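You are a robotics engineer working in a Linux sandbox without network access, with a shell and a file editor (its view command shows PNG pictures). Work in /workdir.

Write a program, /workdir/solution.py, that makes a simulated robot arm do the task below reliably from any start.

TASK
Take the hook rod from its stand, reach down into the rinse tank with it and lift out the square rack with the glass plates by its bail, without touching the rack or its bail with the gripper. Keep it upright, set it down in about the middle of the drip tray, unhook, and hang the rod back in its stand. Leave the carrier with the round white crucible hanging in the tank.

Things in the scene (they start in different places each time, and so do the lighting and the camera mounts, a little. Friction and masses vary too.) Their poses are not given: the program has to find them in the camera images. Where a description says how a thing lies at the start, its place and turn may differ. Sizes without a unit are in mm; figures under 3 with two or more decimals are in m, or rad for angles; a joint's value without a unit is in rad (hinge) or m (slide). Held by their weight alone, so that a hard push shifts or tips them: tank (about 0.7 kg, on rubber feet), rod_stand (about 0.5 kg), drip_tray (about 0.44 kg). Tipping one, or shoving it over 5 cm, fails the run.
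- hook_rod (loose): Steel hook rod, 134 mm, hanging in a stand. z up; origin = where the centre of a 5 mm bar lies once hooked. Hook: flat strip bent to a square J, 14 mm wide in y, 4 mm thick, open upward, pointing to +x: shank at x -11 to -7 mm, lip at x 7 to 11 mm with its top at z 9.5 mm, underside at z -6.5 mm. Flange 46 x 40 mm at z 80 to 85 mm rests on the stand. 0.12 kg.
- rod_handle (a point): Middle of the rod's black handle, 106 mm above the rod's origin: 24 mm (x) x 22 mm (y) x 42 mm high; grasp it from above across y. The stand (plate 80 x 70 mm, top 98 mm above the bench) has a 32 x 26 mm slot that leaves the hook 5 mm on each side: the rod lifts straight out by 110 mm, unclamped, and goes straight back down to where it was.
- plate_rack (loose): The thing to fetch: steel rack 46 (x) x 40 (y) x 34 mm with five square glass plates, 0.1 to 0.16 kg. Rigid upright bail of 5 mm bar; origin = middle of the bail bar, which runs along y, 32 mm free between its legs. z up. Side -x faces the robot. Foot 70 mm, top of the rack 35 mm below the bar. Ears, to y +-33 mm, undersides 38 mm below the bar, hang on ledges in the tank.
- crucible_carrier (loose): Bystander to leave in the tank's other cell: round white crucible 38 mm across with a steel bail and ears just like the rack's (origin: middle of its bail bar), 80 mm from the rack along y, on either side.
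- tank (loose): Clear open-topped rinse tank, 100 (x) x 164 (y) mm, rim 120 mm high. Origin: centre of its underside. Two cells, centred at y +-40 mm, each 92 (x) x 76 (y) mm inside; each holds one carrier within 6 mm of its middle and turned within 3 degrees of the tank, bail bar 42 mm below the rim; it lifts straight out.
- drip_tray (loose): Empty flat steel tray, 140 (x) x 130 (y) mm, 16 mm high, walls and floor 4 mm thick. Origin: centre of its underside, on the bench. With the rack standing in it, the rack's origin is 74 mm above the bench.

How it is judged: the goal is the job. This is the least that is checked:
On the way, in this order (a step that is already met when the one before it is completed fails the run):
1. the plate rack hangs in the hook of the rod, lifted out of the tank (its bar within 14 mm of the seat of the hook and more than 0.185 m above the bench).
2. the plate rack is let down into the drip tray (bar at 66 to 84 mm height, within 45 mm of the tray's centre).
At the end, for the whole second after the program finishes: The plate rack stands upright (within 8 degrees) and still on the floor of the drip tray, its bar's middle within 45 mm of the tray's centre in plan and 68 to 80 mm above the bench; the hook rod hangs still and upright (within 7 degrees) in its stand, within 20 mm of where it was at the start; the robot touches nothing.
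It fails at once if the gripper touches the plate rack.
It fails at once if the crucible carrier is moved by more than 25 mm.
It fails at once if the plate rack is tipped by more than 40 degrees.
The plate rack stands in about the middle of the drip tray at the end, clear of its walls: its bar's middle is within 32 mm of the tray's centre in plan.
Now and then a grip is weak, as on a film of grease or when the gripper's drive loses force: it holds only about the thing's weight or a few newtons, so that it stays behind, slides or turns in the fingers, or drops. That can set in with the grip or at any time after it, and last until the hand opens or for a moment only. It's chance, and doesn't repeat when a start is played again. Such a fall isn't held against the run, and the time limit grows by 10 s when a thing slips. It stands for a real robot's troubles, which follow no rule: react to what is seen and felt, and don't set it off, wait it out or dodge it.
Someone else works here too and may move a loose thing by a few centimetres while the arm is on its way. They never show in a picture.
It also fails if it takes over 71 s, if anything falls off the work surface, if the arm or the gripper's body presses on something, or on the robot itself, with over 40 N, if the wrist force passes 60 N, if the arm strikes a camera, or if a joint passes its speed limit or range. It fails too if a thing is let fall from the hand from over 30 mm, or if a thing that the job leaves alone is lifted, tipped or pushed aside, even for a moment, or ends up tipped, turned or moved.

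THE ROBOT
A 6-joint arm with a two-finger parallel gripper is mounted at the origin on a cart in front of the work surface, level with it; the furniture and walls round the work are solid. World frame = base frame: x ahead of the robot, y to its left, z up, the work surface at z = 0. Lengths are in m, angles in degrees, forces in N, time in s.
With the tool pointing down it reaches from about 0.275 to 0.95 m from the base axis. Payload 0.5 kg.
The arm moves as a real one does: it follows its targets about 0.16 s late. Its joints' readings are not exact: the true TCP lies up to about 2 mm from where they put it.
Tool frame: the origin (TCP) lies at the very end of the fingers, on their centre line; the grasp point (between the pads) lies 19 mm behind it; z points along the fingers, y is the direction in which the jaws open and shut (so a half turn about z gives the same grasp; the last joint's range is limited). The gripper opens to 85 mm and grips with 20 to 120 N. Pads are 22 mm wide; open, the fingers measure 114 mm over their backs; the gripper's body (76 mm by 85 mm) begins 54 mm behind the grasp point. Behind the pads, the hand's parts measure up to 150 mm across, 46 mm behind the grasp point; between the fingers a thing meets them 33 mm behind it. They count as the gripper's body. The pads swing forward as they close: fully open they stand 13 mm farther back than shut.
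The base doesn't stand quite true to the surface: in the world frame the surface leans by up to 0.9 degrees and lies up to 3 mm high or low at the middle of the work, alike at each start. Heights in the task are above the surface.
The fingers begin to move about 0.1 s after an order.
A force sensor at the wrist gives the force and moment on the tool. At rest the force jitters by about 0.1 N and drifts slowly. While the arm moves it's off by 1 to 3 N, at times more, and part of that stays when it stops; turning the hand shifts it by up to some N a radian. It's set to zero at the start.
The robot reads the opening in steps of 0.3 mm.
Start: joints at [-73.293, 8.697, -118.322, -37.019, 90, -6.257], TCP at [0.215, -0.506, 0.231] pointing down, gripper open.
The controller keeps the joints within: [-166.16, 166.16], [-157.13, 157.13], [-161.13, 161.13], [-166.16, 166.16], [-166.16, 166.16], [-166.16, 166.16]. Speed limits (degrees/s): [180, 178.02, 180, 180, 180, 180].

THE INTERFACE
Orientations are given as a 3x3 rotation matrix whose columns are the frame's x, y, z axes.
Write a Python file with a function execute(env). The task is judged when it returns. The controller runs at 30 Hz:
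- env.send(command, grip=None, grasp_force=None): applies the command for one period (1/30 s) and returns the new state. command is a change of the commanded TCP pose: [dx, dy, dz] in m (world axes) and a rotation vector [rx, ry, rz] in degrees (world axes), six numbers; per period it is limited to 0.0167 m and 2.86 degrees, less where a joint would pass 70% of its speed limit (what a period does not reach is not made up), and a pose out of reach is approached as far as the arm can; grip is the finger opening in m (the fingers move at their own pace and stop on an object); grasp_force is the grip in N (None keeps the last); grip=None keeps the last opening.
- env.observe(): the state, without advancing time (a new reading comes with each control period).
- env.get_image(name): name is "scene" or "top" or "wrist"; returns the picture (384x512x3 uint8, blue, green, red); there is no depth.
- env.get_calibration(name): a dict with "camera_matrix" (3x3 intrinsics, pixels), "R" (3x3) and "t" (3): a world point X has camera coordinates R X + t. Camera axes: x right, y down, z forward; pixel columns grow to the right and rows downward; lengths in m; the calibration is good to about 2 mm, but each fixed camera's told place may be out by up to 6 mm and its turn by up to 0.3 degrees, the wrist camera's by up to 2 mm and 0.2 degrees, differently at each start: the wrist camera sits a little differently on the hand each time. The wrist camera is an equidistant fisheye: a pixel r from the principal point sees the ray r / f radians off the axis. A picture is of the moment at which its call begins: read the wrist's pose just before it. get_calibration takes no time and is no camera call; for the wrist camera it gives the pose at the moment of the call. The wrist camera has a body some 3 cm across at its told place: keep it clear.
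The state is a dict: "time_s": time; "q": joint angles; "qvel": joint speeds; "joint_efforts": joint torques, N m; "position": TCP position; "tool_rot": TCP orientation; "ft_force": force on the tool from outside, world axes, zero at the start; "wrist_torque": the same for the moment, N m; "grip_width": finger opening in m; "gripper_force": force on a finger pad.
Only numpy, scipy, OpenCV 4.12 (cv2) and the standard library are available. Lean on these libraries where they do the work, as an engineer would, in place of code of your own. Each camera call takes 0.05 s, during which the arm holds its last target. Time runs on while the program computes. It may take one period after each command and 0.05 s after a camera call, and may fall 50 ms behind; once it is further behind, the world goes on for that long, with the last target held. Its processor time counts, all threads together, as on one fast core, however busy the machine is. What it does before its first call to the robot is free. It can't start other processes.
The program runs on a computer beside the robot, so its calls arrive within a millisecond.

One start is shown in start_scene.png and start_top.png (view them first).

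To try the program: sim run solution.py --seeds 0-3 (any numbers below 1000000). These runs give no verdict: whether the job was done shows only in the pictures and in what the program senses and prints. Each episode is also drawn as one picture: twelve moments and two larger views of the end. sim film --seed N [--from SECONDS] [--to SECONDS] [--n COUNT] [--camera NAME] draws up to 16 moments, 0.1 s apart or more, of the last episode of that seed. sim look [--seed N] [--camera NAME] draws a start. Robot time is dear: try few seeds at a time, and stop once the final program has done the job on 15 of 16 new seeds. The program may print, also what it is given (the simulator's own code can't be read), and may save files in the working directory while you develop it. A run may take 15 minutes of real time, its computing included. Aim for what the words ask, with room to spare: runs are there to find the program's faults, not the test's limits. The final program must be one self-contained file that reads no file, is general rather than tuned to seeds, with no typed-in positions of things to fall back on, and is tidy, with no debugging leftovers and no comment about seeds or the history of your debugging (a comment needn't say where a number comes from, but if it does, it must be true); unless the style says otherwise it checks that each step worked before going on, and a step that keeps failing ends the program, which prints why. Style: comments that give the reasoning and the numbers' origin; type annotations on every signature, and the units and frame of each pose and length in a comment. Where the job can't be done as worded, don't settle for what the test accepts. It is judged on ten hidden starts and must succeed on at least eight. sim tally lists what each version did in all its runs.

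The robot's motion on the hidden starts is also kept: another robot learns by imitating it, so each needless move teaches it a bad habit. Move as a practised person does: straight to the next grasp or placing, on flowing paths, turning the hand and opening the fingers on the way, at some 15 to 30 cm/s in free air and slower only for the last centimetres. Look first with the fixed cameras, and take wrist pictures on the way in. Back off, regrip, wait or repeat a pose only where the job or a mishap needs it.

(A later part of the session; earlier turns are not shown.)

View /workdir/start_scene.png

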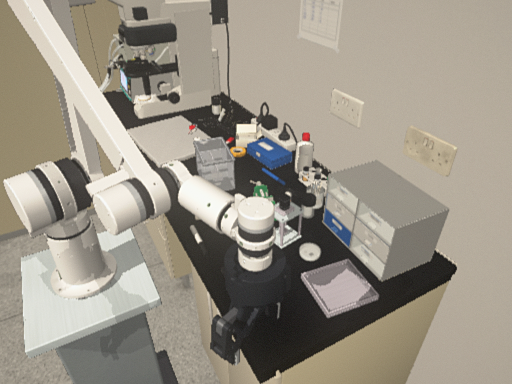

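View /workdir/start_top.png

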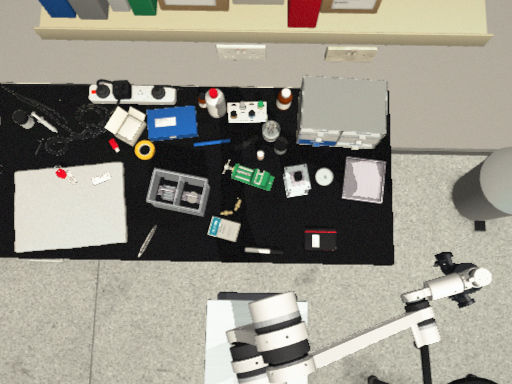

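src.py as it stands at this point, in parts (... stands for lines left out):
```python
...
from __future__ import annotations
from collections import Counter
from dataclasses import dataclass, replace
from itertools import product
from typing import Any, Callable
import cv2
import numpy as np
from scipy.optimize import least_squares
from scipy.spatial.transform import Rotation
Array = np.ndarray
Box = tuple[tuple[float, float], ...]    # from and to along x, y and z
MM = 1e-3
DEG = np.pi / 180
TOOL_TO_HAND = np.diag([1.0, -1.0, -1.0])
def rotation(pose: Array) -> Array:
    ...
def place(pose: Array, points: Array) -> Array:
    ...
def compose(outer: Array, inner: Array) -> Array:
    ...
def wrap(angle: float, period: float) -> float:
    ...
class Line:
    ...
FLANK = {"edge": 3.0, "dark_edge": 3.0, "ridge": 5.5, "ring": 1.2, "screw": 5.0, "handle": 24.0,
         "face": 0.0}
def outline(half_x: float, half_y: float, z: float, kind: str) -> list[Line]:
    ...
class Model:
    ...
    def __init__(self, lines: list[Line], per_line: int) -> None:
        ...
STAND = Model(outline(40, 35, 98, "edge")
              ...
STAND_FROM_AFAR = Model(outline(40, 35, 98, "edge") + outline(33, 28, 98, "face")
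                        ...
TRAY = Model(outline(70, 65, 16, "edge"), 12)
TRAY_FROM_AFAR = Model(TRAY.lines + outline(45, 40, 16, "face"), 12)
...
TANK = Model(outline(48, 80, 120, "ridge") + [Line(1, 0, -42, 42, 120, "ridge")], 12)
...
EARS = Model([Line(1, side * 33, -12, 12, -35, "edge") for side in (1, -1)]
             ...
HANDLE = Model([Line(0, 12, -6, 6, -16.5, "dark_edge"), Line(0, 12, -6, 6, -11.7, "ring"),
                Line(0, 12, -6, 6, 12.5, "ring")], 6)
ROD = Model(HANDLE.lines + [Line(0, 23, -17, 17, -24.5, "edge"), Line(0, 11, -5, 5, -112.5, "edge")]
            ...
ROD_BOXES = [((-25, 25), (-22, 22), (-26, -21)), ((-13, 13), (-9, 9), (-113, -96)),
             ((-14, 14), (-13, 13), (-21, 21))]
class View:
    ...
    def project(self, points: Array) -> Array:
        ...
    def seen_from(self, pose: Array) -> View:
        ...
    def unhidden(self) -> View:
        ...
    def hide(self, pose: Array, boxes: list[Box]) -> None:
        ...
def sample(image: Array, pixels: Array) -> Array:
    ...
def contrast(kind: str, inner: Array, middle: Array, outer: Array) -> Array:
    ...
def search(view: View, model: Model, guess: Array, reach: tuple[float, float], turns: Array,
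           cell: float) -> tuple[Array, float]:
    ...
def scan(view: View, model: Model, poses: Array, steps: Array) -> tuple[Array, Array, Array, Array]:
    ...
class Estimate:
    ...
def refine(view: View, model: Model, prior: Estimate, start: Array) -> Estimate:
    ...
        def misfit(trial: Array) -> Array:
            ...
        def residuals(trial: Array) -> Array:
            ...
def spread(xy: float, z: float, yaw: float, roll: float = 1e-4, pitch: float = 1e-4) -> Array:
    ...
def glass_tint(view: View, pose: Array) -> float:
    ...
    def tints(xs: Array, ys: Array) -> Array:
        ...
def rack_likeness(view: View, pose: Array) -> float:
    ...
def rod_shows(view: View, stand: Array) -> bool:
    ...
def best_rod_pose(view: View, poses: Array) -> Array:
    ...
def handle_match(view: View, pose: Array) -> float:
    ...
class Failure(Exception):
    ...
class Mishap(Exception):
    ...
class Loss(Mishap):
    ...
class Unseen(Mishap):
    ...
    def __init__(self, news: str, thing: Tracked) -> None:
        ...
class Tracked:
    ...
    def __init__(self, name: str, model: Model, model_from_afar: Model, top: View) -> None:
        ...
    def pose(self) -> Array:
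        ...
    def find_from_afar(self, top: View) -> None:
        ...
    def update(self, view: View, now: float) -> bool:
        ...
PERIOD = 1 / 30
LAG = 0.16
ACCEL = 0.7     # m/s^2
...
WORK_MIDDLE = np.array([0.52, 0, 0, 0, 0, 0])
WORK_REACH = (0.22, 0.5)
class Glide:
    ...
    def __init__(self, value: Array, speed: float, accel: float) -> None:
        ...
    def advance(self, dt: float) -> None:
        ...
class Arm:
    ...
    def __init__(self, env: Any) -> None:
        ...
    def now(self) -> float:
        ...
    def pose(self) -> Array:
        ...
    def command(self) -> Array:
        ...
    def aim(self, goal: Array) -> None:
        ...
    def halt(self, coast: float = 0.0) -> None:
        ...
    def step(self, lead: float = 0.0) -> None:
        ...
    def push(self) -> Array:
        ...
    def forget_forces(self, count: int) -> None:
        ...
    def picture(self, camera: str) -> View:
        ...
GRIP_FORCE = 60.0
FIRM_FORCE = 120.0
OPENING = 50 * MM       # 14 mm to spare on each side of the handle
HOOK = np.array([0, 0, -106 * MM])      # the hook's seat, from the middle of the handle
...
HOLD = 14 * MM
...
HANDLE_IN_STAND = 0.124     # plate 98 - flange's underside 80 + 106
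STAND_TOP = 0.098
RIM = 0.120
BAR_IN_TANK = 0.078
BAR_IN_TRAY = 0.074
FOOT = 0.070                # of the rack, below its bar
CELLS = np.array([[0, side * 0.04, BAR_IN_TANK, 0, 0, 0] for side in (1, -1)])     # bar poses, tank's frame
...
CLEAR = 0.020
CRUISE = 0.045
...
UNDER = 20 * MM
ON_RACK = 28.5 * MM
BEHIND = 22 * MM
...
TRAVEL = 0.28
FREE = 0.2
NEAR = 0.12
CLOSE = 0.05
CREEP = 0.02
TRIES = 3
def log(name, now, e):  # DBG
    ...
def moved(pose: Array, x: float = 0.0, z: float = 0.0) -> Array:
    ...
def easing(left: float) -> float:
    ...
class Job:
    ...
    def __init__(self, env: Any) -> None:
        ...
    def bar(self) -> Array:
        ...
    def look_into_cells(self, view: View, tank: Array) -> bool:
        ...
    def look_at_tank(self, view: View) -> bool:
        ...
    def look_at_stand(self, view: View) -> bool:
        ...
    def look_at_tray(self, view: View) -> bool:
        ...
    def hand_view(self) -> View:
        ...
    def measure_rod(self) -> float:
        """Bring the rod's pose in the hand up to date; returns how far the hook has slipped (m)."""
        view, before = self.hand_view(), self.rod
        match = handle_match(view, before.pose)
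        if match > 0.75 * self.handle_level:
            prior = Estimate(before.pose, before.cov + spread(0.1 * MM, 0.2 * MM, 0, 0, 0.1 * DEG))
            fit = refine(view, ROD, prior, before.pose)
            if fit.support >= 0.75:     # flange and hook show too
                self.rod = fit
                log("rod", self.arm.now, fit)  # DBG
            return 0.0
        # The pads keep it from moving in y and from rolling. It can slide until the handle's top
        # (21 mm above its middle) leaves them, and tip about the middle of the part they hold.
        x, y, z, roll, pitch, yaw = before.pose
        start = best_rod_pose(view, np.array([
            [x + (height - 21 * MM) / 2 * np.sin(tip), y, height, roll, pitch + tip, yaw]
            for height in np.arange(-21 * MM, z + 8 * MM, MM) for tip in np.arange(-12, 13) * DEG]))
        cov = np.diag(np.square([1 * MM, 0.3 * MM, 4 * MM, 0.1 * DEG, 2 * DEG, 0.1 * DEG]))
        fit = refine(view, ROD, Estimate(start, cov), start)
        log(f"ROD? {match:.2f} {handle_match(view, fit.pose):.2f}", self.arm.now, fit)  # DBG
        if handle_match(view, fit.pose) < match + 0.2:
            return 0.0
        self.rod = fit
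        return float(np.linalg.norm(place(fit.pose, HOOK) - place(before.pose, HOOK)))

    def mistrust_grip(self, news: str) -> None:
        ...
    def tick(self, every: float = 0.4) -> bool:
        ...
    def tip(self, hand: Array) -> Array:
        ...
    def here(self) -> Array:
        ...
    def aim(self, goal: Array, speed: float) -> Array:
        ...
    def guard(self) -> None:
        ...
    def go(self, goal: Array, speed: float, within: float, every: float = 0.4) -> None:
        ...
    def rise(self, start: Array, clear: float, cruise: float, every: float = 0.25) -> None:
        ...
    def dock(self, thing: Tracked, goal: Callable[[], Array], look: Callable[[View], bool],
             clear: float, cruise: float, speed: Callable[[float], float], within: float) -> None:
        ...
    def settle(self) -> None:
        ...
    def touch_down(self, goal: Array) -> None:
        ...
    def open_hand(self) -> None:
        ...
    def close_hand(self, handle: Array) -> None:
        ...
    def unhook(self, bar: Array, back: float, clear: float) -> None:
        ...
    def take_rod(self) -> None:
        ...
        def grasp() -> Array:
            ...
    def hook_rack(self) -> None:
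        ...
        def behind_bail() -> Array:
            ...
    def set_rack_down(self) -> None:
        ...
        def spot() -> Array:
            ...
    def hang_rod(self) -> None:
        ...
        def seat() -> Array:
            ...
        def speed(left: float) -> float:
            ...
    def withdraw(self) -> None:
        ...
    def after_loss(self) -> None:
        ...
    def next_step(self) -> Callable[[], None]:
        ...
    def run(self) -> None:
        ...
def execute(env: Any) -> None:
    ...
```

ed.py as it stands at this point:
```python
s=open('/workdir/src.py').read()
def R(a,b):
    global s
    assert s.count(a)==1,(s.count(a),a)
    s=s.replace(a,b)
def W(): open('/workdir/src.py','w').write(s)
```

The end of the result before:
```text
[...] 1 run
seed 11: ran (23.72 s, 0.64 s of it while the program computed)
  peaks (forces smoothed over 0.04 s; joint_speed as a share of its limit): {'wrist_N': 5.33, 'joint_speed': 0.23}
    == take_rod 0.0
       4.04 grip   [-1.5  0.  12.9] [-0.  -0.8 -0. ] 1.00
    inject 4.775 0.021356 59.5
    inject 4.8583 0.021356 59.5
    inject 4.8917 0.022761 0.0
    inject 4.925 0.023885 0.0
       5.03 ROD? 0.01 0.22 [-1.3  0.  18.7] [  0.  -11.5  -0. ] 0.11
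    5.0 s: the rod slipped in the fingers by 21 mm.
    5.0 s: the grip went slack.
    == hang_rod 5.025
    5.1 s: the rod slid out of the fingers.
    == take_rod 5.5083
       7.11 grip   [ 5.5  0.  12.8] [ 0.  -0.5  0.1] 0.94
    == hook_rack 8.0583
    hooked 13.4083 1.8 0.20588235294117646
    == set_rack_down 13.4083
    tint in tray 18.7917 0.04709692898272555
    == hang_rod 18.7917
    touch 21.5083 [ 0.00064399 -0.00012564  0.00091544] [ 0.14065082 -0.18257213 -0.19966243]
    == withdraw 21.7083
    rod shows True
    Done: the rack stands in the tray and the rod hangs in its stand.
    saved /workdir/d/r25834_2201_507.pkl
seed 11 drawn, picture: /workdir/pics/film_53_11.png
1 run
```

```bash
cd /workdir; python3 - <<'E'
from ed import *
R("handle_match(view, fit.pose) < match + 0.2:\n            return 0.0","handle_match(view, fit.pose) < max(match + 0.2, 0.5 * self.handle_level):\n            return 0.0      # no pose explains the picture clearly better than the old one")
W()
E
grep -v '# DBG' src.py | cat -s | awk '{print}' > /dev/null; python3 - <<'E'
import re
s=''.join(l for l in open('/workdir/src.py') if '# DBG' not in l)
s=re.sub(r'\n{4,}','\n\n\n',s)
open('/workdir/solution.py','w').write(s)
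E
sed -n 1,420p solution.py
```

```bash
cd /workdir; sed -n '421,$p' solution.py; awk 'length>110{print FILENAME": "FNR": "length}' solution.py
```

```text
"""Fetch the plate rack from the rinse tank with the hook rod and stand it in the drip tray.

Every thing is found by fitting a few of its straight edges to a picture: first roughly in the
top camera, then in wrist pictures taken on the way in, which also follow a thing that someone
has moved. The rod is measured in the hand with the same camera, so that the camera's mounting
error drops out between hook and bail, and so that a slip is seen.

Units are m, rad, N and s. "World" is the robot's base frame. The "hand frame" is the tool frame
turned half a turn about its x: origin at the TCP, z up and x towards the wrist camera when the
tool points down. A pose is six numbers: x, y, z, then roll, pitch, yaw about fixed axes.
"""
from __future__ import annotations

from collections import Counter
from dataclasses import dataclass, replace
from itertools import product
from typing import Any, Callable

import cv2
import numpy as np
from scipy.optimize import least_squares
from scipy.spatial.transform import Rotation

Array = np.ndarray
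Box = tuple[tuple[float, float], ...]    # from and to along x, y and z
MM = 1e-3
DEG = np.pi / 180
TOOL_TO_HAND = np.diag([1.0, -1.0, -1.0])


def rotation(pose: Array) -> Array:
    """The 3x3 rotation matrix of a pose (or a stack of them for a stack of poses)."""
    return Rotation.from_euler("xyz", pose[..., 3:]).as_matrix()


def place(pose: Array, points: Array) -> Array:
    """Points given in a thing's frame (m), in the frame that its pose is given in."""
    return np.asarray(points) @ rotation(pose).T + pose[:3]


def compose(outer: Array, inner: Array) -> Array:
    """A pose given in the frame that has the pose outer, in the frame that outer is given in."""
    angles = Rotation.from_matrix(rotation(outer) @ rotation(inner)).as_euler("xyz")
    return np.r_[place(outer, inner[:3]), angles]


def wrap(angle: float, period: float) -> float:
    """The angle nearest to zero among those a whole number of periods apart (rad)."""
    return (angle + period / 2) % period - period / 2


# ---------------------------------------------------------------- what the things look like

@dataclass(frozen=True)
class Line:
    """A straight feature parallel to the x or y axis of a thing; mm, in the thing's frame."""
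    axis: int       # the axis across the line: 0 for x, 1 for y
    offset: float   # its place on that axis
    start: float    # its extent along the other axis
    stop: float
    z: float
    kind: str       # "edge": brighter towards the thing's middle; "dark_edge": darker there;
    #                 "ridge", "ring": a bright strip, a very fine one; "face": plain bright steel;
    #                 "screw", "handle": a small dark patch, a broad one


# How far to either side of each kind of line its surroundings are read, mm.
FLANK = {"edge": 3.0, "dark_edge": 3.0, "ridge": 5.5, "ring": 1.2, "screw": 5.0, "handle": 24.0,
         "face": 0.0}


def outline(half_x: float, half_y: float, z: float, kind: str) -> list[Line]:
    """A rectangle's sides (mm, thing's frame), stopping 4 mm short of its blurred corners."""
    return [Line(axis, side * across, 4 - along, along - 4, z, kind)
            for axis, across, along in ((0, half_x, half_y), (1, half_y, half_x))
            for side in (1, -1)]


class Model:
    """A thing's lines, and points spread along them with their outward normals (m, its frame)."""

    def __init__(self, lines: list[Line], per_line: int) -> None:
        self.lines = lines
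        self.per_line = per_line
        points, normals = [], []
        for line in lines:
            normal = np.eye(3)[line.axis]
            for along in np.linspace(line.start, line.stop, per_line):
                points.append(line.offset * normal + along * np.eye(3)[1 - line.axis] + [0, 0, line.z])
                normals.append(np.copysign(normal, line.offset))
        self.points = np.array(points) * MM
        self.normals = np.array(normals)
        self.kinds = np.repeat([line.kind for line in lines], per_line)


# Sizes are the task's, unless marked as measured in wrist pictures.
# The stand's origin is on the bench. Its top plate is told from the like base plate under it by
# four screws (measured: 6 mm in from the edges), and from other white things by the handle.
STAND = Model(outline(40, 35, 98, "edge")
              + [Line(0, x, y - 1, y + 1, 98, "screw") for x in (34, -34) for y in (29, -29)], 8)
STAND_FROM_AFAR = Model(outline(40, 35, 98, "edge") + outline(33, 28, 98, "face")
                        + [Line(axis, 0, -5, 5, 98, "handle") for axis in (0, 1)], 8)
TRAY = Model(outline(70, 65, 16, "edge"), 12)
TRAY_FROM_AFAR = Model(TRAY.lines + outline(45, 40, 16, "face"), 12)
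# The top faces of the tank's 4 mm walls and of its divider show as bright strips.
TANK = Model(outline(48, 80, 120, "ridge") + [Line(1, 0, -42, 42, 120, "ridge")], 12)
# In the arm's shadow the bail is as grey as what lies behind it, but the ears always stand out
# against the dark ledges. Measured: they are 30 mm wide and level with the rack's top.
EARS = Model([Line(1, side * 33, -12, 12, -35, "edge") for side in (1, -1)]
             + [Line(0, x, side * 24, side * 31, -35, "edge") for x in (15, -15) for side in (1, -1)], 6)
# The rod as the wrist camera sees it from the front, with its origin in the middle of the handle.
# The handle's foot and its two grey rings (measured) show against any background; the flange and
# the hook only against a dark one.
HANDLE = Model([Line(0, 12, -6, 6, -16.5, "dark_edge"), Line(0, 12, -6, 6, -11.7, "ring"),
                Line(0, 12, -6, 6, 12.5, "ring")], 6)
ROD = Model(HANDLE.lines + [Line(0, 23, -17, 17, -24.5, "edge"), Line(0, 11, -5, 5, -112.5, "edge")]
            + [Line(1, side * 19.7, 13, 21, -21, "edge") for side in (1, -1)]
            + [Line(1, side * 7, 0, 8, -108.5, "edge") for side in (1, -1)], 6)

# The rod's flange, hook and handle with 2 mm to spare (mm, from the handle's middle).
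ROD_BOXES = [((-25, 25), (-22, 22), (-26, -21)), ((-13, 13), (-9, 9), (-113, -96)),
             ((-14, 14), (-13, 13), (-21, 21))]


# ---------------------------------------------------------------- finding things in pictures

@dataclass(frozen=True)
class View:
    """A picture with its camera. A point X has camera coordinates rot @ X + shift (m)."""
    colour: Array
    grey: Array
    matrix: Array
    rot: Array
    shift: Array
    fisheye: bool
    free: Array     # 1 where the bench can be seen, 0 where the hand or the rod is in the way

    def project(self, points: Array) -> Array:
        """Pixels (column, row) of points (m) in the view's frame, for any leading shape."""
        cam = points @ self.rot.T + self.shift
        if self.fisheye:
            radius = np.maximum(np.hypot(cam[..., 0], cam[..., 1]), 1e-9)
            scale = np.arctan2(radius, cam[..., 2]) / radius
        else:
            scale = 1 / cam[..., 2]
        return cam[..., :2] * scale[..., None] * np.diag(self.matrix)[:2] + self.matrix[:2, 2]

    def seen_from(self, pose: Array) -> View:
        """The same view for points given in the frame that has this pose (world)."""
        return replace(self, rot=self.rot @ rotation(pose), shift=self.rot @ pose[:3] + self.shift)

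    def unhidden(self) -> View:
        """The same view with nothing marked as hidden."""
        return replace(self, free=np.ones_like(self.free))

    def hide(self, pose: Array, boxes: list[Box]) -> None:
        """Mark as hidden what lies behind boxes (mm, in the frame that has this pose)."""
        for box in boxes:
            pixels = self.project(place(pose, np.array(list(product(*box))) * MM))
            cv2.fillConvexPoly(self.free, cv2.convexHull(pixels.round().astype(np.int32)), 0)


def sample(image: Array, pixels: Array) -> Array:
    """Interpolated image values at a 2-D grid of pixels; beyond the border nothing changes."""
    return cv2.remap(image, pixels.astype(np.float32), None, cv2.INTER_LINEAR,
                     borderMode=cv2.BORDER_REPLICATE)


def contrast(kind: str, inner: Array, middle: Array, outer: Array) -> Array:
    """How much three grey levels across a line look like its kind, from 0 to 1.

    It is a ratio and saturates, so that a feature counts the same in light and in shadow.
    """
    if kind == "edge":
        bright, dark, full = inner, outer, 0.4
    elif kind == "dark_edge":
        bright, dark, full = outer, inner, 0.4
    elif kind in ("ridge", "ring"):
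        bright, dark, full = middle, np.maximum(inner, outer), 0.15
    elif kind == "face":
        # The black bench stays under grey level 60 even in glare; steel in shadow is over 110.
        return np.clip((middle - 60) / 90, 0, 1)
    elif kind == "screw":
        bright, dark, full = np.minimum(inner, outer), middle, 0.15
    else:
        bright, dark, full = np.minimum(inner, outer), middle, 0.4
    return np.clip((bright - dark) / (bright + dark + 30) / full, 0, 1)


def search(view: View, model: Model, guess: Array, reach: tuple[float, float], turns: Array,
           cell: float) -> tuple[Array, float]:
    """Best upright pose (world) of a flat model, and its score from 0 to 1, by trying them all.

    Tried are places within reach (m, world x and y) of the guess, on a grid of cell (m), and the
    guess's yaw plus each of turns (rad). The picture is redrawn on the model's plane and turned,
    so that each line is a box filter. The geometric mean asks for all the lines at once.
    """
    size = int(np.abs(model.points[:, :2]).max() / cell) + 2
    span = int(np.hypot(*reach) / cell)
    half = span + size
    ticks = np.arange(-half, half + 1) * cell
    grid = np.stack(np.meshgrid(ticks, ticks, [model.points[0, 2]], indexing="ij"), -1)[:, :, 0]
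    plan = sample(view.grey, view.project(grid + guess[:3]))
    places = grid[size:-size, size:-size, :2]
    best, best_score = guess, 0.0
    for yaw in guess[5] + turns:
        turned = cv2.warpAffine(plan, cv2.getRotationMatrix2D((half, half), -yaw / DEG, 1), plan.shape)
        joint = np.ones(places.shape[:2], np.float32)
        for line in model.lines:
            gap = round(FLANK[line.kind] * MM / cell)
            gap *= -1 if line.offset < 0 else 1
            match = contrast(line.kind, np.roll(turned, gap, line.axis), turned,
                             np.roll(turned, -gap, line.axis))
            length = max(1, round(abs(line.stop - line.start) * MM / cell))
            match = cv2.blur(match, (1, length) if line.axis else (length, 1))
            centre = np.roll([line.offset, (line.start + line.stop) / 2], line.axis)
            i, j = size + np.round(centre * MM / cell).astype(int)
            joint *= match[i:i + 2 * span + 1, j:j + 2 * span + 1] + 0.03
        shifts = places @ np.array([[np.cos(yaw), np.sin(yaw)], [-np.sin(yaw), np.cos(yaw)]])
        joint[(np.abs(shifts[..., 0]) > reach[0]) | (np.abs(shifts[..., 1]) > reach[1])] = 0
        peak = np.unravel_index(joint.argmax(), joint.shape)
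        score = float(joint[peak]) ** (1 / len(model.lines))
        if score > best_score:
            best, best_score = np.r_[guess[:2] + shifts[peak], guess[2], 0, 0, yaw], score
    return best, best_score


def scan(view: View, model: Model, poses: Array, steps: Array) -> tuple[Array, Array, Array, Array]:
    """Look across the model's lines, for a stack of poses in the view's frame.

    For each pose and point: its pixel, its normal in the picture, and at each of steps (pixels
    along that normal) the contrast and a signal that peaks exactly on the feature.
    """
    axes = rotation(poses).transpose(0, 2, 1)
    points = model.points @ axes + poses[:, None, :3]
    pixels = view.project(points).reshape(-1, 2)
    normals = view.project(points + MM * model.normals @ axes).reshape(-1, 2) - pixels
    along = view.project(points + MM * np.cross([0, 0, 1], model.normals) @ axes).reshape(-1, 2) - pixels
    along /= np.linalg.norm(along, axis=1, keepdims=True)
    normals -= along * np.sum(normals * along, axis=1, keepdims=True)
    per_mm = np.linalg.norm(normals, axis=1)
    normals /= per_mm[:, None]
    kinds = np.tile(model.kinds, len(poses))
    is_edge = np.isin(kinds, ("edge", "dark_edge"))
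    flanks = np.tile(np.repeat([FLANK[line.kind] for line in model.lines], model.per_line), len(poses))
    # An edge is blurred over some 3 pixels, however far away it is.
    gap = np.where(is_edge, 1.5, np.maximum(0.8 * flanks * per_mm, 2))[:, None]
    inner, middle, outer = (sample(view.grey, pixels[:, None] + (steps + side * gap)[..., None] * normals[:, None])
                            for side in (-1, 0, 1))
    match = np.zeros_like(middle)
    for kind in set(model.kinds):
        rows = kinds == kind
        match[rows] = contrast(kind, inner[rows], middle[rows], outer[rows])
    # The lens blurs light, not grey levels: undo the gamma, or bright things would look too big.
    signal = np.where(is_edge[:, None], np.abs(inner ** 2.2 - outer ** 2.2), np.abs(2 * middle - inner - outer))
    return pixels, normals, match, signal


@dataclass(frozen=True)
class Estimate:
    """A pose, its covariance (m and rad squared), and the share of the model that was seen."""
    pose: Array
    cov: Array
    support: float = 0.0


def refine(view: View, model: Model, prior: Estimate, start: Array) -> Estimate:
    """Fit the model's lines to the picture, beginning at the pose start and weighing the prior."""
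    whiten = np.linalg.cholesky(np.linalg.inv(prior.cov)).T
    # The points of one line err together: count each line as one reading good to 0.4 pixel.
    noise = 0.4 * np.sqrt(model.per_line)
    pose = start
    for window in (4.0, 2.0):
        steps = np.arange(-window, window + 0.01, 0.25)
        pixels, normals, match, signal = scan(view, model, pose[None], steps)
        # Of the places that look right, take the strongest, leaning to the nearer.
        peaks = (match > 0.3) * signal
        pick = np.argmax(peaks * np.exp(-0.5 * (steps / window) ** 2), axis=1)
        around = np.abs(steps - steps[pick][:, None]) <= 2.0
        weights = np.clip(peaks - 0.7 * peaks[np.arange(len(pick)), pick][:, None], 0, None) * around
        visible = cv2.remap(view.free, pixels[None].astype(np.float32), None, cv2.INTER_NEAREST)[0] > 0
        found = visible & (weights.sum(axis=1) > 0)
        targets = pixels + normals * (weights @ steps / (weights.sum(axis=1) + 1e-9))[:, None]

        def misfit(trial: Array) -> Array:
            return np.sum((view.project(place(trial, model.points)) - targets) * normals, axis=1)

        def residuals(trial: Array) -> Array:
            error = misfit(trial)[found]
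            # Cauchy loss on the picture only: shadows and clutter give stray points.
            robust = np.sign(error) * 0.7 * np.sqrt(np.log1p((error / 0.7) ** 2))
            return np.r_[robust / noise, whiten @ (trial - prior.pose)]

        fit = least_squares(residuals, pose, x_scale=np.sqrt(np.diag(prior.cov)), max_nfev=6)
        pose = fit.x
    # What the hand hides does not count against the fit, up to 40% of the model.
    support = float(np.sum(found & (np.abs(misfit(pose)) < 1.0)) / max(visible.sum(), 0.6 * len(found)))
    return Estimate(pose, np.linalg.inv(fit.jac.T @ fit.jac), support)


def spread(xy: float, z: float, yaw: float, roll: float = 1e-4, pitch: float = 1e-4) -> Array:
    """A pose covariance from standard deviations (m and rad); upright unless told otherwise."""
    return np.diag(np.square([xy, xy, z, roll, pitch, yaw]))


def glass_tint(view: View, pose: Array) -> float:
    """How blue-green it is where a rack at pose (view's frame) would have its front three plates.

    Measured in the tray: 0.013 or more with the rack, 0.005 or less without. The place of the ears serves as the white
    reference, which takes out the colour of the light; brightly lit glass burns out to white, so the
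    most tinted part counts.
    """
    def tints(xs: Array, ys: Array) -> Array:
        grid = np.stack(np.meshgrid(xs, ys, [-35.0]), -1)[:, :, 0] * MM
        blue, green, red = sample(view.colour, view.project(place(pose, grid))).reshape(-1, 3).T + 30.0
        return 1 - 2 * red / (blue + green)

    return float(np.percentile(tints(np.linspace(0, 20, 21), np.linspace(-12, 12, 13)), 80)
                 - np.median(tints(np.linspace(0, 12, 5), np.array([-29, -25, 25, 29]))))


def rack_likeness(view: View, pose: Array) -> float:
    """About 1 if the carrier at pose is the rack, about 0 if it is the crucible.

    The rack's side plates reach into the corners beside the ears, which the round crucible
    leaves as dark as the ledge further out; and only glass is tinted.
    """
    spots = [[[x, side * y, -35] for x in (-20, 20) for side in (1, -1)] for y in (18, 27)]
    corners, ledges = sample(view.grey, view.project(place(pose, np.array(spots) * MM)))
    return float(contrast("edge", corners, corners, ledges).mean()) + 10 * glass_tint(view, pose)


def rod_shows(view: View, stand: Array) -> bool:
    """Whether the black handle rises from the stand at this pose (world); an empty slot is bright."""
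    spots = [[[0, y, 118] for y in (-3, 0, 3)], [[35, y, 98] for y in (-15, 0, 15)]]
    handle, plate = sample(view.grey, view.project(place(stand, np.array(spots) * MM)))
    return bool(contrast("edge", plate, plate, handle).mean() > 0.7)


def best_rod_pose(view: View, poses: Array) -> Array:
    """Of a stack of poses (view's frame), the one at which the rod looks most like the picture.

    The handle counts double, since the background cannot mimic it.
    """
    scores = []
    for batch in np.array_split(poses, 1 + len(poses) // 400):    # cv2.remap takes 32767 rows
        match = scan(view, ROD, batch, np.array([-0.5, 0.5]))[2].max(axis=1).reshape(len(batch), -1)
        scores.append(match.mean(axis=1) + match[:, :len(HANDLE.points)].mean(axis=1))
    return poses[np.concatenate(scores).argmax()]


def handle_match(view: View, pose: Array) -> float:
    """How well the handle shows at pose (view's frame) to within a pixel, from 0 to 1."""
    return float(scan(view, HANDLE, pose[None], np.array([-0.5, 0, 0.5]))[2].max(axis=1).mean())


class Failure(Exception):
    """A step cannot be done; the message says why."""


class Mishap(Exception):
    """Something went wrong that another try may put right."""


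class Loss(Mishap):
    """The rod is no longer between the fingers."""


class Unseen(Mishap):
    """A thing is not where it was expected."""

    def __init__(self, news: str, thing: Tracked) -> None:
        super().__init__(news)
        self.thing = thing


class Tracked:
    """A thing that stands on the bench, with its pose (world) kept up from picture to picture."""

    def __init__(self, name: str, model: Model, model_from_afar: Model, top: View) -> None:
        self.name = name
        self.model = model
        self.model_from_afar = model_from_afar
        self.find_from_afar(top)

    @property
    def pose(self) -> Array:
        return self.estimate.pose

    def find_from_afar(self, top: View) -> None:
        """Search the top picture over the part of the bench that the arm works on."""
        # A cell of 3 mm is about one of its pixels. All three things look the same after a half
        # turn; of the two poses, the one with +x away from the robot is taken.
        pose, score = search(replace(top, grey=top.grey * top.free), self.model_from_afar,
                             WORK_MIDDLE, WORK_REACH, np.arange(-90, 90, 5) * DEG, 3 * MM)
        self.seen_at = -np.inf      # when the wrist camera last saw it, s
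        if score < 0.35:
            raise Failure(f"the {self.name} is not to be seen in the top picture")
        # The bench may lie 3 mm off and lean by 0.9 degrees, which is 5 mm more at its ends.
        self.estimate = Estimate(pose, spread(15 * MM, 5 * MM, 5 * DEG))

    def update(self, view: View, now: float) -> bool:
        """Correct the pose with a wrist picture taken at now (s); False if it does not show."""
        # From one arm pose to the next the readings' error changes by a millimetre or two.
        prior = Estimate(self.pose, self.estimate.cov + spread(2 * MM, 0.5 * MM, 1 * DEG, 0, 0))
        fit = refine(view, self.model, prior, self.pose) if np.isfinite(self.seen_at) else prior
        if fit.support < 0.7:
            # It is partly hidden, seen for the first time, or has been moved by some centimetres.
            # From afar, the nearly square stand and tray can also be taken for turned by 90 degrees.
            turns = np.arange(-24, 25, 4) if np.isfinite(self.seen_at) else np.r_[-24:25:4, 82:99:4]
            start, _ = search(view, self.model, self.pose, (0.07, 0.07), turns * DEG, 2 * MM)
            start = np.r_[start[:5], wrap(start[5], np.pi)]     # +x points away from the robot
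            loose = spread(15 * MM, np.sqrt(prior.cov[2, 2]), 5 * DEG)
            other = refine(view, self.model, Estimate(start, loose), start)
            if other.support > max(fit.support + 0.15, 0.65):
                fit = other
        if fit.support < 0.5:
            return False
        self.estimate, self.seen_at = fit, now
        return True
```

```text


# ---------------------------------------------------------------- moving the arm

PERIOD = 1 / 30
LAG = 0.16
ACCEL = 0.7     # m/s^2
# Where things can be (m, world): the bench within easy reach in front of the robot.
WORK_MIDDLE = np.array([0.52, 0, 0, 0, 0, 0])
WORK_REACH = (0.22, 0.5)


class Glide:
    """Some coordinates that run straight to a goal, which may change at any time, and ease in."""

    def __init__(self, value: Array, speed: float, accel: float) -> None:
        self.value = np.array(value, float)
        self.goal = self.value.copy()
        self.velocity = np.zeros_like(self.value)
        self.speed = speed      # limits, in the coordinates' unit per s and per s squared
        self.accel = accel

    def advance(self, dt: float) -> None:
        """Move on by dt (s): brake at 70% of the limit, and close the last bit at 12 per s."""
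        gap = self.goal - self.value
        distance = np.linalg.norm(gap)
        brake = 0.7 * self.accel
        speed = min(self.speed, np.sqrt(2 * brake * distance + (brake / 12) ** 2) - brake / 12)
        change = gap * speed / max(distance, 1e-9) - self.velocity
        self.velocity += change * min(1.0, self.accel * dt / max(np.linalg.norm(change), 1e-9))
        self.value += self.velocity * dt


class Arm:
    """Drives the hand frame (world) in plan, in height and in turn, each on its own Glide."""

    def __init__(self, env: Any) -> None:
        self.env = env
        self.state = env.observe()
        self.sent = self.pose()         # the pose that the controller has been given so far
        self.clock = self.now           # the time up to which the glides have been advanced
        self.plan = Glide(self.sent[:2], TRAVEL, ACCEL)
        self.height = Glide(self.sent[2:3], FREE, ACCEL)
        self.turn = Glide(self.sent[3:], 50 * DEG, 150 * DEG)
        self.opening: float | None = None       # m
        self.grip_force = GRIP_FORCE
        self.forces = [self.state["ft_force"]]  # one reading a period, N, world

    @property
    def now(self) -> float:
        return self.state["time_s"]

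    def pose(self) -> Array:
        """The measured pose of the hand frame (world)."""
        angles = Rotation.from_matrix(self.state["tool_rot"] @ TOOL_TO_HAND).as_euler("xyz")
        return np.r_[self.state["position"], angles]

    def command(self) -> Array:
        """The pose of the hand frame (world) that the glides have reached; the arm trails it."""
        return np.r_[self.plan.value, self.height.value, self.turn.value]

    def aim(self, goal: Array) -> None:
        """Set the pose (world) that the hand frame is to go to."""
        self.plan.goal, self.height.goal, self.turn.goal = goal[:2], goal[2:3], goal[3:]

    def halt(self, coast: float = 0.0) -> None:
        """Stop, taking back the command's lead over the arm but for the share coast."""
        pose = self.pose() + coast * (self.command() - self.pose())
        for glide, value in ((self.plan, pose[:2]), (self.height, pose[2:3]), (self.turn, pose[3:])):
            glide.value, glide.goal, glide.velocity = value.copy(), value.copy(), np.zeros_like(value)

    def step(self, lead: float = 0.0) -> None:
        """Send one period's motion.

        A picture holds the arm for 0.05 s. To keep the pace even, half of that is sent ahead
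        (lead, s) and the rest made up afterwards; longer delays are not made up.
        """
        due = self.env.observe()["time_s"] + PERIOD + lead
        dt = float(np.clip(due - self.clock, 0.0, 1.75 * PERIOD))
        self.clock = due
        for glide in (self.plan, self.height, self.turn):
            glide.advance(dt / 2)
            glide.advance(dt / 2)
        change = self.command() - self.sent
        # Stay just inside the controller's limits per period, so that nothing sent is lost.
        change /= max(1.0, np.linalg.norm(change[:3]) / 0.0165, np.linalg.norm(change[3:]) / (2.8 * DEG))
        turn = Rotation.from_matrix(rotation(self.sent + change) @ rotation(self.sent).T)
        self.sent = self.sent + change
        self.state = self.env.send(np.r_[change[:3], turn.as_rotvec(degrees=True)],
                                   self.opening, self.grip_force)
        self.forces.append(self.state["ft_force"])

    def push(self) -> Array:
        """How far the wrist force (N, world) has changed of late; its offset wanders too much."""
        return np.mean(self.forces[-2:], axis=0) - np.median(self.forces[-24:], axis=0)

    def forget_forces(self, count: int) -> None:
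        """Leave the last readings, taken in contact, out of the resting level that push() uses."""
        del self.forces[-count:]

    def picture(self, camera: str) -> View:
        """Take a picture; the view's frame is the world."""
        calibration = self.env.get_calibration(camera)
        colour = self.env.get_image(camera)
        grey = cv2.cvtColor(colour, cv2.COLOR_BGR2GRAY).astype(np.float32)
        return View(colour, grey, *(np.array(calibration[key]) for key in ("camera_matrix", "R", "t")),
                    camera == "wrist", np.ones(grey.shape, np.uint8))


# ---------------------------------------------------------------- the job

GRIP_FORCE = 60.0
FIRM_FORCE = 120.0
OPENING = 50 * MM       # 14 mm to spare on each side of the handle
HOOK = np.array([0, 0, -106 * MM])      # the hook's seat, from the middle of the handle
# The handle's middle is held this far above the TCP: deep, yet with 7 mm left over the flange.
HOLD = 14 * MM
# Heights (m) above the bench, all from the task's sizes.
HANDLE_IN_STAND = 0.124     # plate 98 - flange's underside 80 + 106
STAND_TOP = 0.098
RIM = 0.120
BAR_IN_TANK = 0.078
BAR_IN_TRAY = 0.074
FOOT = 0.070                # of the rack, below its bar
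CELLS = np.array([[0, side * 0.04, BAR_IN_TANK, 0, 0, 0] for side in (1, -1)])     # bar poses, tank's frame
# The hook's seat passes things 20 mm above them (its underside 13 mm) and travels 45 mm above.
CLEAR = 0.020
CRUISE = 0.045
# The hook passes under the bar with its seat between 12 mm (the lip clears the bar) and 28.5 mm
# (it meets the rack's top) below it; take the middle. It rises and sinks 22 mm behind the bar,
# where the lip has 8.5 mm of room to the bar and the shank at least 7 mm to the tank's wall.
UNDER = 20 * MM
ON_RACK = 28.5 * MM
BEHIND = 22 * MM
# Speeds, m/s.
TRAVEL = 0.28
FREE = 0.2
NEAR = 0.12
CLOSE = 0.05
CREEP = 0.02
TRIES = 3


def moved(pose: Array, x: float = 0.0, z: float = 0.0) -> Array:
    """A pose shifted along its own x and z (m)."""
    return np.r_[place(pose, [x, 0, z]), pose[3:]]


def easing(left: float) -> float:
    """Speed (m/s) of a descent with left (m) to go: 16 cm/s, easing to 4 cm/s over the last 6 cm."""
    return float(np.clip(0.04 + 2 * left, 0.04, 0.16))


class Job:
    """The steps of the task. They steer the hook's seat while the rod is held, else the TCP."""

    def __init__(self, env: Any) -> None:
        self.arm = Arm(env)
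        top = self.arm.picture("top")
        self.tank = Tracked("tank", TANK, TANK, top)
        # From afar a cell with its carrier looks much like the stand, so the tank is blanked out.
        top.hide(self.tank.pose, [((-50, 50), (-82, 82), (120, 120))])
        self.stand = Tracked("stand", STAND, STAND_FROM_AFAR, top)
        self.tray = Tracked("tray", TRAY, TRAY_FROM_AFAR, top)
        self.rod: Estimate | None = None    # the handle's middle in the hand frame, while held
        self.handle_level = 1.0             # how well the handle showed when it was gripped
        self.grip_suspect = False           # this grip has slipped or gone slack
        self.stop_on_slip = False           # if not, a slip is only allowed for
        self.rack_is = "in tank"            # then "on hook", then "in tray"
        self.view = top                     # the latest picture,
        self.view_pose = self.arm.pose()    # the hand's pose (world) for it,
        self.looked_at = self.arm.now       # and its time, s
        # For each cell: the evidence that the rack is there, and the pose of the carrier's bar.
        # That is kept in the tank's frame, so it follows a tank that is moved.
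        self.votes = np.zeros(2)
        self.bars = CELLS.copy()
        rough = Estimate(self.tank.pose, spread(15 * MM, 1 * MM, 5 * DEG))
        self.look_into_cells(top, refine(top.unhidden(), TANK, rough, rough.pose).pose)

    # ------------------------------------------------------------ sensing

    def bar(self) -> Array:
        """Pose (world) of the rack's bar while it hangs in the tank."""
        return compose(self.tank.pose, self.bars[self.votes.argmax()])

    def look_into_cells(self, view: View, tank: Array) -> bool:
        """Find each carrier by its ears, given the tank's pose (world), and weigh up which is the rack.

        True if the rack's pose was fixed, for which only a wrist picture is sharp enough.
        """
        local = view.seen_from(tank)
        fixed = [False, False]
        for cell, middle in enumerate(CELLS):
            pose, _ = search(local, EARS, middle, (7 * MM, 7 * MM), np.zeros(1), 1 * MM)
            if view.fisheye:
                fit = refine(local, EARS, Estimate(pose, spread(3 * MM, 1 * MM, 2 * DEG)), pose)
                pose, fixed[cell] = fit.pose, fit.support >= 0.65
                if fixed[cell]:
                    self.bars[cell] = pose
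            self.votes[cell] += rack_likeness(local, pose)
        return fixed[self.votes.argmax()]

    def look_at_tank(self, view: View) -> bool:
        """Follow the tank and, once the camera sees over its walls, the rack; True if that showed."""
        return (self.tank.update(view, self.arm.now)
                and np.linalg.norm(self.view_pose[:2] - self.tank.pose[:2]) < 0.13
                and self.look_into_cells(view, self.tank.pose))

    def look_at_stand(self, view: View) -> bool:
        """Follow the stand; True if the picture showed it."""
        return self.stand.update(view, self.arm.now)

    def look_at_tray(self, view: View) -> bool:
        """Follow the tray; True if the picture showed it."""
        return self.tray.update(view, self.arm.now)

    def hand_view(self) -> View:
        """The latest wrist picture, with nothing hidden, for points in the hand frame."""
        return self.view.seen_from(self.view_pose).unhidden()

    def measure_rod(self) -> float:
        """Bring the rod's pose in the hand up to date; returns how far the hook has slipped (m)."""
        view, before = self.hand_view(), self.rod
        match = handle_match(view, before.pose)
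        if match > 0.75 * self.handle_level:
            prior = Estimate(before.pose, before.cov + spread(0.1 * MM, 0.2 * MM, 0, 0, 0.1 * DEG))
            fit = refine(view, ROD, prior, before.pose)
            if fit.support >= 0.75:     # flange and hook show too
                self.rod = fit
            return 0.0
        # The pads keep it from moving in y and from rolling. It can slide until the handle's top
        # (21 mm above its middle) leaves them, and tip about the middle of the part they hold.
        x, y, z, roll, pitch, yaw = before.pose
        start = best_rod_pose(view, np.array([
            [x + (height - 21 * MM) / 2 * np.sin(tip), y, height, roll, pitch + tip, yaw]
            for height in np.arange(-21 * MM, z + 8 * MM, MM) for tip in np.arange(-12, 13) * DEG]))
        cov = np.diag(np.square([1 * MM, 0.3 * MM, 4 * MM, 0.1 * DEG, 2 * DEG, 0.1 * DEG]))
        fit = refine(view, ROD, Estimate(start, cov), start)
        if handle_match(view, fit.pose) < max(match + 0.2, 0.5 * self.handle_level):
            return 0.0      # no pose explains the picture clearly better than the old one
        self.rod = fit
        return float(np.linalg.norm(place(fit.pose, HOOK) - place(before.pose, HOOK)))

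    def mistrust_grip(self, news: str) -> None:
        """Squeeze harder, and stop if the step can still be taken back."""
        self.arm.grip_force, self.grip_suspect = FIRM_FORCE, True
        if self.stop_on_slip:
            self.stop_on_slip = False
            # The arm cannot stop dead; coming back to where it was would press the rod down.
            self.arm.halt(coast=0.6)
            self.settle()
            self.tick(0.0)
            raise Mishap(news)
        print(f"{self.arm.now:.1f} s: {news}.")

    def tick(self, every: float = 0.4) -> bool:
        """Let one period pass and watch the grip; True if a wrist picture (one in every s) was taken."""
        arm = self.arm
        due = arm.now - self.looked_at >= every
        arm.step(0.025 if due else 0.0)
        width = arm.state["grip_width"]
        if self.rod is not None and width < 15 * MM:
            self.rod = None
            arm.halt(coast=0.6)
            raise Loss("the rod slid out of the fingers")
        if due:
            self.view_pose, self.looked_at = arm.pose(), arm.now
            self.view = arm.picture("wrist")
            pad = width / 2 / MM
            for side in (1, -1):    # a finger and, roughly, its links (mm, hand frame)
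                self.view.hide(self.view_pose, [((-13, 13), (side * pad, side * (pad + 14)), (0, 40)),
                                                ((-20, 20), (side * pad, side * (pad + 35)), (40, 70))])
        if self.rod is None:
            return due
        if due:
            slip = self.measure_rod()
            self.view.hide(compose(self.view_pose, self.rod.pose), ROD_BOXES)
            if slip > 2 * MM:
                self.mistrust_grip(f"the rod slipped in the fingers by {slip / MM:.0f} mm")
        if arm.state["gripper_force"] < GRIP_FORCE / 4 and not self.grip_suspect:
            self.mistrust_grip("the grip went slack")
        return due

    # ------------------------------------------------------------ moving

    def tip(self, hand: Array) -> Array:
        """The steered point (m, world) for a pose of the hand (world)."""
        return hand[:3] if self.rod is None else place(hand, place(self.rod.pose, HOOK))

    def here(self) -> Array:
        """The upright pose (world) that the command gives the steered point at present."""
        hand = self.arm.command()
        return np.r_[self.tip(hand), 0, 0, hand[5]]

    def aim(self, goal: Array, speed: float) -> Array:
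        """Head for an upright pose (world) of the steered point, rising or sinking at speed (m/s).

        Returns what the command still lacks (m, world). A rod that has tipped in the fingers is
        righted by tipping the hand the other way.
        """
        hand = np.array([0, 0, 0, 0, 0, goal[5]])
        if self.rod is not None and abs(self.rod.pose[4]) > 2 * DEG:
            hand[4] = -self.rod.pose[4]
        hand[:3] = goal[:3] - self.tip(hand)
        self.arm.aim(hand)
        self.arm.height.speed = speed
        return goal[:3] - self.here()[:3]

    def guard(self) -> None:
        """Stop at a contact. Moving shifts the force by up to 3 N, and the rack weighs 1.6 N."""
        push = np.linalg.norm(self.arm.push())
        if push > 6.0:
            self.arm.halt()
            self.arm.forget_forces(3)
            raise Mishap(f"the hand met something with {push:.0f} N")

    def go(self, goal: Array, speed: float, within: float, every: float = 0.4) -> None:
        """Move at speed (m/s) until the command is within (m) of goal (world); the next move blends in."""
        self.arm.plan.speed = speed
        while np.linalg.norm(self.aim(goal, speed)) > within:
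            self.tick(every)
            self.guard()

    def rise(self, start: Array, clear: float, cruise: float, every: float = 0.25) -> None:
        """Go straight up over start (world) for the height cruise, and return on passing clear (m, world).

        The first centimetre is slow: a sudden start makes the arm stray 4 mm sideways.
        """
        goal = np.r_[start[:2], cruise, start[3:]]
        while (height := self.here()[2]) < clear:
            self.aim(goal, min(FREE, 0.03 + 3 * max(0.0, height - start[2])))
            self.tick(every)
            if self.arm.push()[2] < 0:      # a contact that is being left pushes up; a snag pulls
                self.guard()

    def dock(self, thing: Tracked, goal: Callable[[], Array], look: Callable[[View], bool],
             clear: float, cruise: float, speed: Callable[[float], float], within: float) -> None:
        """Travel to goal() (world) and come straight down on it, correcting it with look on the way.

        The steered point travels at the height cruise above the bench (m) and curves down to
        clear, below which it goes only when lined up by a fresh picture. If the thing is moved
        later than that, the hand rises before it follows. speed gives the speed (m/s) for the
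        height still to go (m); the move ends within (m) of the goal.
        """
        arm = self.arm
        lane, target = self.here(), goal()
        arm.plan.speed = TRAVEL
        # Spread the turn over the way instead of doing it all at the outset.
        duration = max(0.5, np.linalg.norm(target[:2] - lane[:2]) / TRAVEL)
        arm.turn.speed = np.clip(abs(target[5] - lane[5]) / duration, 15 * DEG, 75 * DEG)
        fixed_at = busy_at = -np.inf    # when a picture last fixed the goal; when the hand last had work
        while True:
            target, here, bench = goal(), self.here(), thing.pose[2]
            distance = np.linalg.norm(target[:2] - here[:2])
            # Within 11 cm of its middle the hand or its load could strike the thing from the side.
            low = here[2] < bench + clear - 5 * MM and np.linalg.norm(thing.pose[:2] - here[:2]) < 0.11
            slack = 2 if low else 1
            lined_up = (distance < slack * 4 * MM and abs(target[5] - here[5]) < slack * 3 * DEG
                        and (low or arm.now - fixed_at < 0.7))
            if lined_up or not low:
                lane = target
            height = target[2] if lined_up else bench + min(cruise, clear + 1.5 * distance)
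            gap = self.aim(np.r_[lane[:2], height, lane[3:]], speed(here[2] - target[2]) if lined_up else FREE)
            if lined_up and np.linalg.norm(gap) < within:
                return
            if self.tick(0.25 if distance < 0.2 else 0.5) and distance < 0.2 and look(self.view):
                fixed_at = arm.now
            if low:
                try:
                    self.guard()
                except Mishap:
                    self.rise(self.here(), bench + clear, bench + cruise)
                    raise
            if lined_up or distance > 0.02 or np.isinf(busy_at):
                busy_at = arm.now
            elif arm.now - busy_at > 2.0:
                raise Unseen(f"the wrist camera does not show the {thing.name} where it was", thing)

    def settle(self) -> None:
        """Let the arm catch up with its command; friction leaves it up to 2 mm short."""
        end = self.arm.now + 3 * LAG
        while self.arm.now < end and np.linalg.norm(self.arm.pose()[:3] - self.arm.command()[:3]) > 2.2 * MM:
            self.tick(np.inf)

    def touch_down(self, goal: Array) -> None:
        """Creep down until the rod is felt to rest, or has come within 1 mm of goal (world)."""
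        end = self.arm.now + 1.5
        while self.tip(self.arm.pose())[2] > goal[2] + 1 * MM and self.arm.push()[2] < 2 and self.arm.now < end:
            self.aim(moved(goal, z=-1 * MM), CREEP)
            self.tick(np.inf)
        self.arm.halt()

    def open_hand(self) -> None:
        """Open until the fingers are clear of the handle."""
        self.rod, self.stop_on_slip = None, False
        self.arm.opening = OPENING
        end = self.arm.now + 1.0
        while self.arm.state["grip_width"] < 32 * MM and self.arm.now < end:
            self.tick(np.inf)

    def close_hand(self, handle: Array) -> None:
        """Grip the handle, whose middle is at about the point handle (m, world), and see how it lies."""
        arm = self.arm
        arm.opening, arm.grip_force, self.grip_suspect = 0.0, GRIP_FORCE, False
        widths = [arm.state["grip_width"]]
        while len(widths) < 30 and (len(widths) < 4 or widths[-1] > 27 * MM or np.ptp(widths[-3:]) > 0.5 * MM):
            self.tick(np.inf)
            widths.append(arm.state["grip_width"])
        if abs(widths[-1] - 22 * MM) > 3 * MM:
            self.open_hand()
            raise Mishap(f"the fingers closed to {widths[-1] / MM:.0f} mm, not on the 22 mm handle")
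        self.tick(0.0)
        arm.forget_forces(len(widths))      # the closing pads press the rod onto the stand
        # Its height follows from the stand's; along x the slot leaves it 5 mm of play.
        x, _, z = (handle - self.view_pose[:3]) @ rotation(self.view_pose)
        view = self.hand_view()
        start = best_rod_pose(view, np.array([[x + play, 0, z, 0, 0, 0] for play in np.arange(-7, 7.1, 0.5) * MM]))
        cov = np.diag(np.square([2 * MM, 1 * MM, 1 * MM, 0.2 * DEG, 1 * DEG, 0.3 * DEG]))
        self.rod = refine(view, HANDLE, Estimate(start, cov), start)
        self.handle_level = handle_match(view, self.rod.pose)

    def unhook(self, bar: Array, back: float, clear: float) -> None:
        """Let the rack down until its bar is at the pose bar (world), draw the hook back (m) from
        under it and rise to clear (m, world)."""
        under = moved(bar, z=-UNDER)
        while self.aim(under, easing(self.here()[2] - bar[2]))[2] < -3 * MM:
            self.tick(0.25)
            if self.arm.push()[2] > 4.0:    # the hook is down on the rack's top, so under the bar too
                self.arm.halt()
                self.arm.forget_forces(3)
                under = moved(self.here(), z=ON_RACK - UNDER)
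                self.go(under, CLOSE, 2 * MM)
        self.go(moved(under, x=-back), CLOSE, 3 * MM)
        self.rise(moved(under, x=-back), clear, max(clear + 0.025, self.stand.pose[2] + STAND_TOP + CRUISE))

    # ------------------------------------------------------------ the steps

    def take_rod(self) -> None:
        """Grip the handle and draw the rod out of its stand."""
        def grasp() -> Array:
            return moved(self.stand.pose, z=HANDLE_IN_STAND - HOLD)

        self.arm.opening = OPENING
        # The hand stays as high as it starts, then the fingertips pass 15 mm over the handle's top.
        self.dock(self.stand, grasp, self.look_at_stand, HANDLE_IN_STAND + 0.036, 0.230, easing, 1 * MM)
        self.settle()
        self.close_hand(moved(self.stand.pose, z=HANDLE_IN_STAND)[:3])
        self.stop_on_slip = True
        bench = self.stand.pose[2]
        try:
            # Rising over the stand's middle also centres a rod that hung askew in the slot.
            start = np.r_[self.stand.pose[:2], self.here()[2:]]
            self.rise(start, bench + STAND_TOP + CLEAR, bench + RIM + CRUISE, 0.15)
        except Mishap:
            self.grip_suspect = True
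            raise

    def hook_rack(self) -> None:
        """Go down behind the bail, pass under its bar and lift the rack out of the tank."""
        def behind_bail() -> Array:
            return moved(self.bar(), -BEHIND, -UNDER)

        self.stop_on_slip = True
        self.dock(self.tank, behind_bail, self.look_at_tank, RIM + CLEAR, RIM + CRUISE, easing, 3 * MM)
        bar, bench = self.bar(), self.tank.pose[2]
        clear = bench + RIM + FOOT + 0.015
        try:
            self.go(moved(bar, z=-UNDER), CLOSE, 1.5 * MM)
            unloaded = np.mean(self.arm.forces[-10:], axis=0)[2]
            self.go(moved(bar, z=-2 * MM), CLOSE, 8 * MM, 0.2)
            # A weak grip gives way when the load comes on, so the pictures follow closely here.
            self.rise(bar, bar[2] + 0.04, clear + 0.02, 0.15)
            weight = unloaded - np.mean(self.arm.forces[-6:], axis=0)[2]
            self.rise(bar, clear, clear + 0.02)
            left = refine(self.view, EARS, Estimate(bar, spread(2 * MM, 1 * MM, 2 * DEG)), bar)
            # The rack weighs at least 1 N, but the sensor alone is not sure enough while moving.
            if weight < 0.8 and left.support > 0.6:
                raise Mishap("the rack stayed in the tank")
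        except Loss:
            raise
        except Mishap:
            self.stop_on_slip = False
            self.unhook(bar, BEHIND, bench + RIM + CLEAR)
            raise
        self.stop_on_slip, self.rack_is = False, "on hook"

    def set_rack_down(self) -> None:
        """Carry the rack to the tray, stand it in the middle and take the hook out of the bail."""
        def spot() -> Array:
            # Any turn fits the tray; the stand's saves turning again afterwards.
            return np.r_[self.tray.pose[:2], self.tray.pose[2] + BAR_IN_TRAY, self.stand.pose[3:]]

        self.arm.plan.accel = 0.45      # swings the hanging rack by under 3 degrees
        self.dock(self.tray, spot, self.look_at_tray, BAR_IN_TRAY + 0.04, RIM + FOOT + 0.035, easing, 10 * MM)
        self.arm.plan.accel = ACCEL
        bar = spot()
        self.rack_is = "in tray"
        # No wall is near here, and the bar may have slid back in the hook: leave more room.
        self.unhook(bar, BEHIND + 3 * MM, bar[2] + 0.03)
        if glass_tint(self.view, bar) < 0.008:
            self.rack_is = "not to be seen in the tray"

    def hang_rod(self) -> None:
        """Lower the rod through the slot until its flange rests, and let go."""
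        def seat() -> Array:
            return moved(self.stand.pose, z=HANDLE_IN_STAND + HOOK[2])

        def speed(left: float) -> float:
            # Slow while the hook enters the slot, 86 mm above its place, and again at the end.
            return min(NEAR, CLOSE + 3 * abs(left - 0.086), CREEP + 4 * max(0.0, left - doubt))

        self.stop_on_slip = False
        doubt = (10 if self.grip_suspect else 4) * MM   # how far off the rod's height may be
        if np.linalg.norm(self.here()[:2] - self.tank.pose[:2]) < 0.11:
            self.rise(self.here(), self.tank.pose[2] + RIM + CLEAR, self.tank.pose[2] + RIM + CRUISE)
        self.dock(self.stand, seat, self.look_at_stand, STAND_TOP + CLEAR, STAND_TOP + CRUISE, speed, doubt + MM)
        self.touch_down(seat())
        self.open_hand()

    def withdraw(self) -> None:
        """Lift the open hand 30 mm clear of the handle, and see that the rod hangs in the stand."""
        here = self.here()
        self.go(np.r_[here[:2], max(here[2], self.stand.pose[2] + 0.175), here[3:]], FREE, 2 * MM, 0.25)
        if not rod_shows(self.view, self.stand.pose):
            raise Failure("the rod is not to be seen in its stand")

    def after_loss(self) -> None:
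        """Go on if the rod has only stayed in its stand or fallen back into it."""
        self.open_hand()
        self.tick(0.0)
        if np.linalg.norm(self.here()[:2] - self.stand.pose[:2]) > 0.05 or not rod_shows(self.view, self.stand.pose):
            raise Failure(f"the rod has fallen outside its stand, with the rack {self.rack_is}")

    def next_step(self) -> Callable[[], None]:
        """What is to be done now. A suspect grip is renewed in the stand before it takes the rack."""
        if self.rack_is == "in tank":
            if self.rod is None:
                return self.take_rod
            return self.hang_rod if self.grip_suspect else self.hook_rack
        if self.rack_is == "on hook":
            return self.set_rack_down
        return self.withdraw if self.rod is None else self.hang_rod

    def run(self) -> None:
        """Do the steps; one that goes wrong is tried again, up to TRIES times in all."""
        mishaps: Counter[str] = Counter()
        while True:
            step = self.next_step()
            try:
                step()
                if step == self.withdraw:
                    break
            except Mishap as mishap:
                print(f"{self.arm.now:.1f} s: {mishap}.")
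                mishaps[step.__name__] += 1
                if mishaps[step.__name__] == TRIES:
                    raise Failure(f"{step.__name__} went wrong {TRIES} times, at last because {mishap}") from mishap
                if isinstance(mishap, Loss):
                    self.after_loss()
                elif isinstance(mishap, Unseen):
                    mishap.thing.find_from_afar(self.arm.picture("top"))
        if self.rack_is != "in tray":
            raise Failure(f"the rack is {self.rack_is}")


def execute(env: Any) -> None:
    """Do the job, or say why it stopped."""
    cv2.setNumThreads(1)
    try:
        Job(env).run()
    except Failure as reason:
        print(f"Stopped: {reason}.")
    else:
        print("Done: the rack stands in the tray and the rod hangs in its stand.")
solution.py: 248: 115
solution.py: 255: 112
solution.py: 309: 119
solution.py: 783: 111
solution.py: 808: 112
solution.py: 826: 111
solution.py: 837: 115
solution.py: 936: 113
solution.py: 951: 117
solution.py: 977: 116
```

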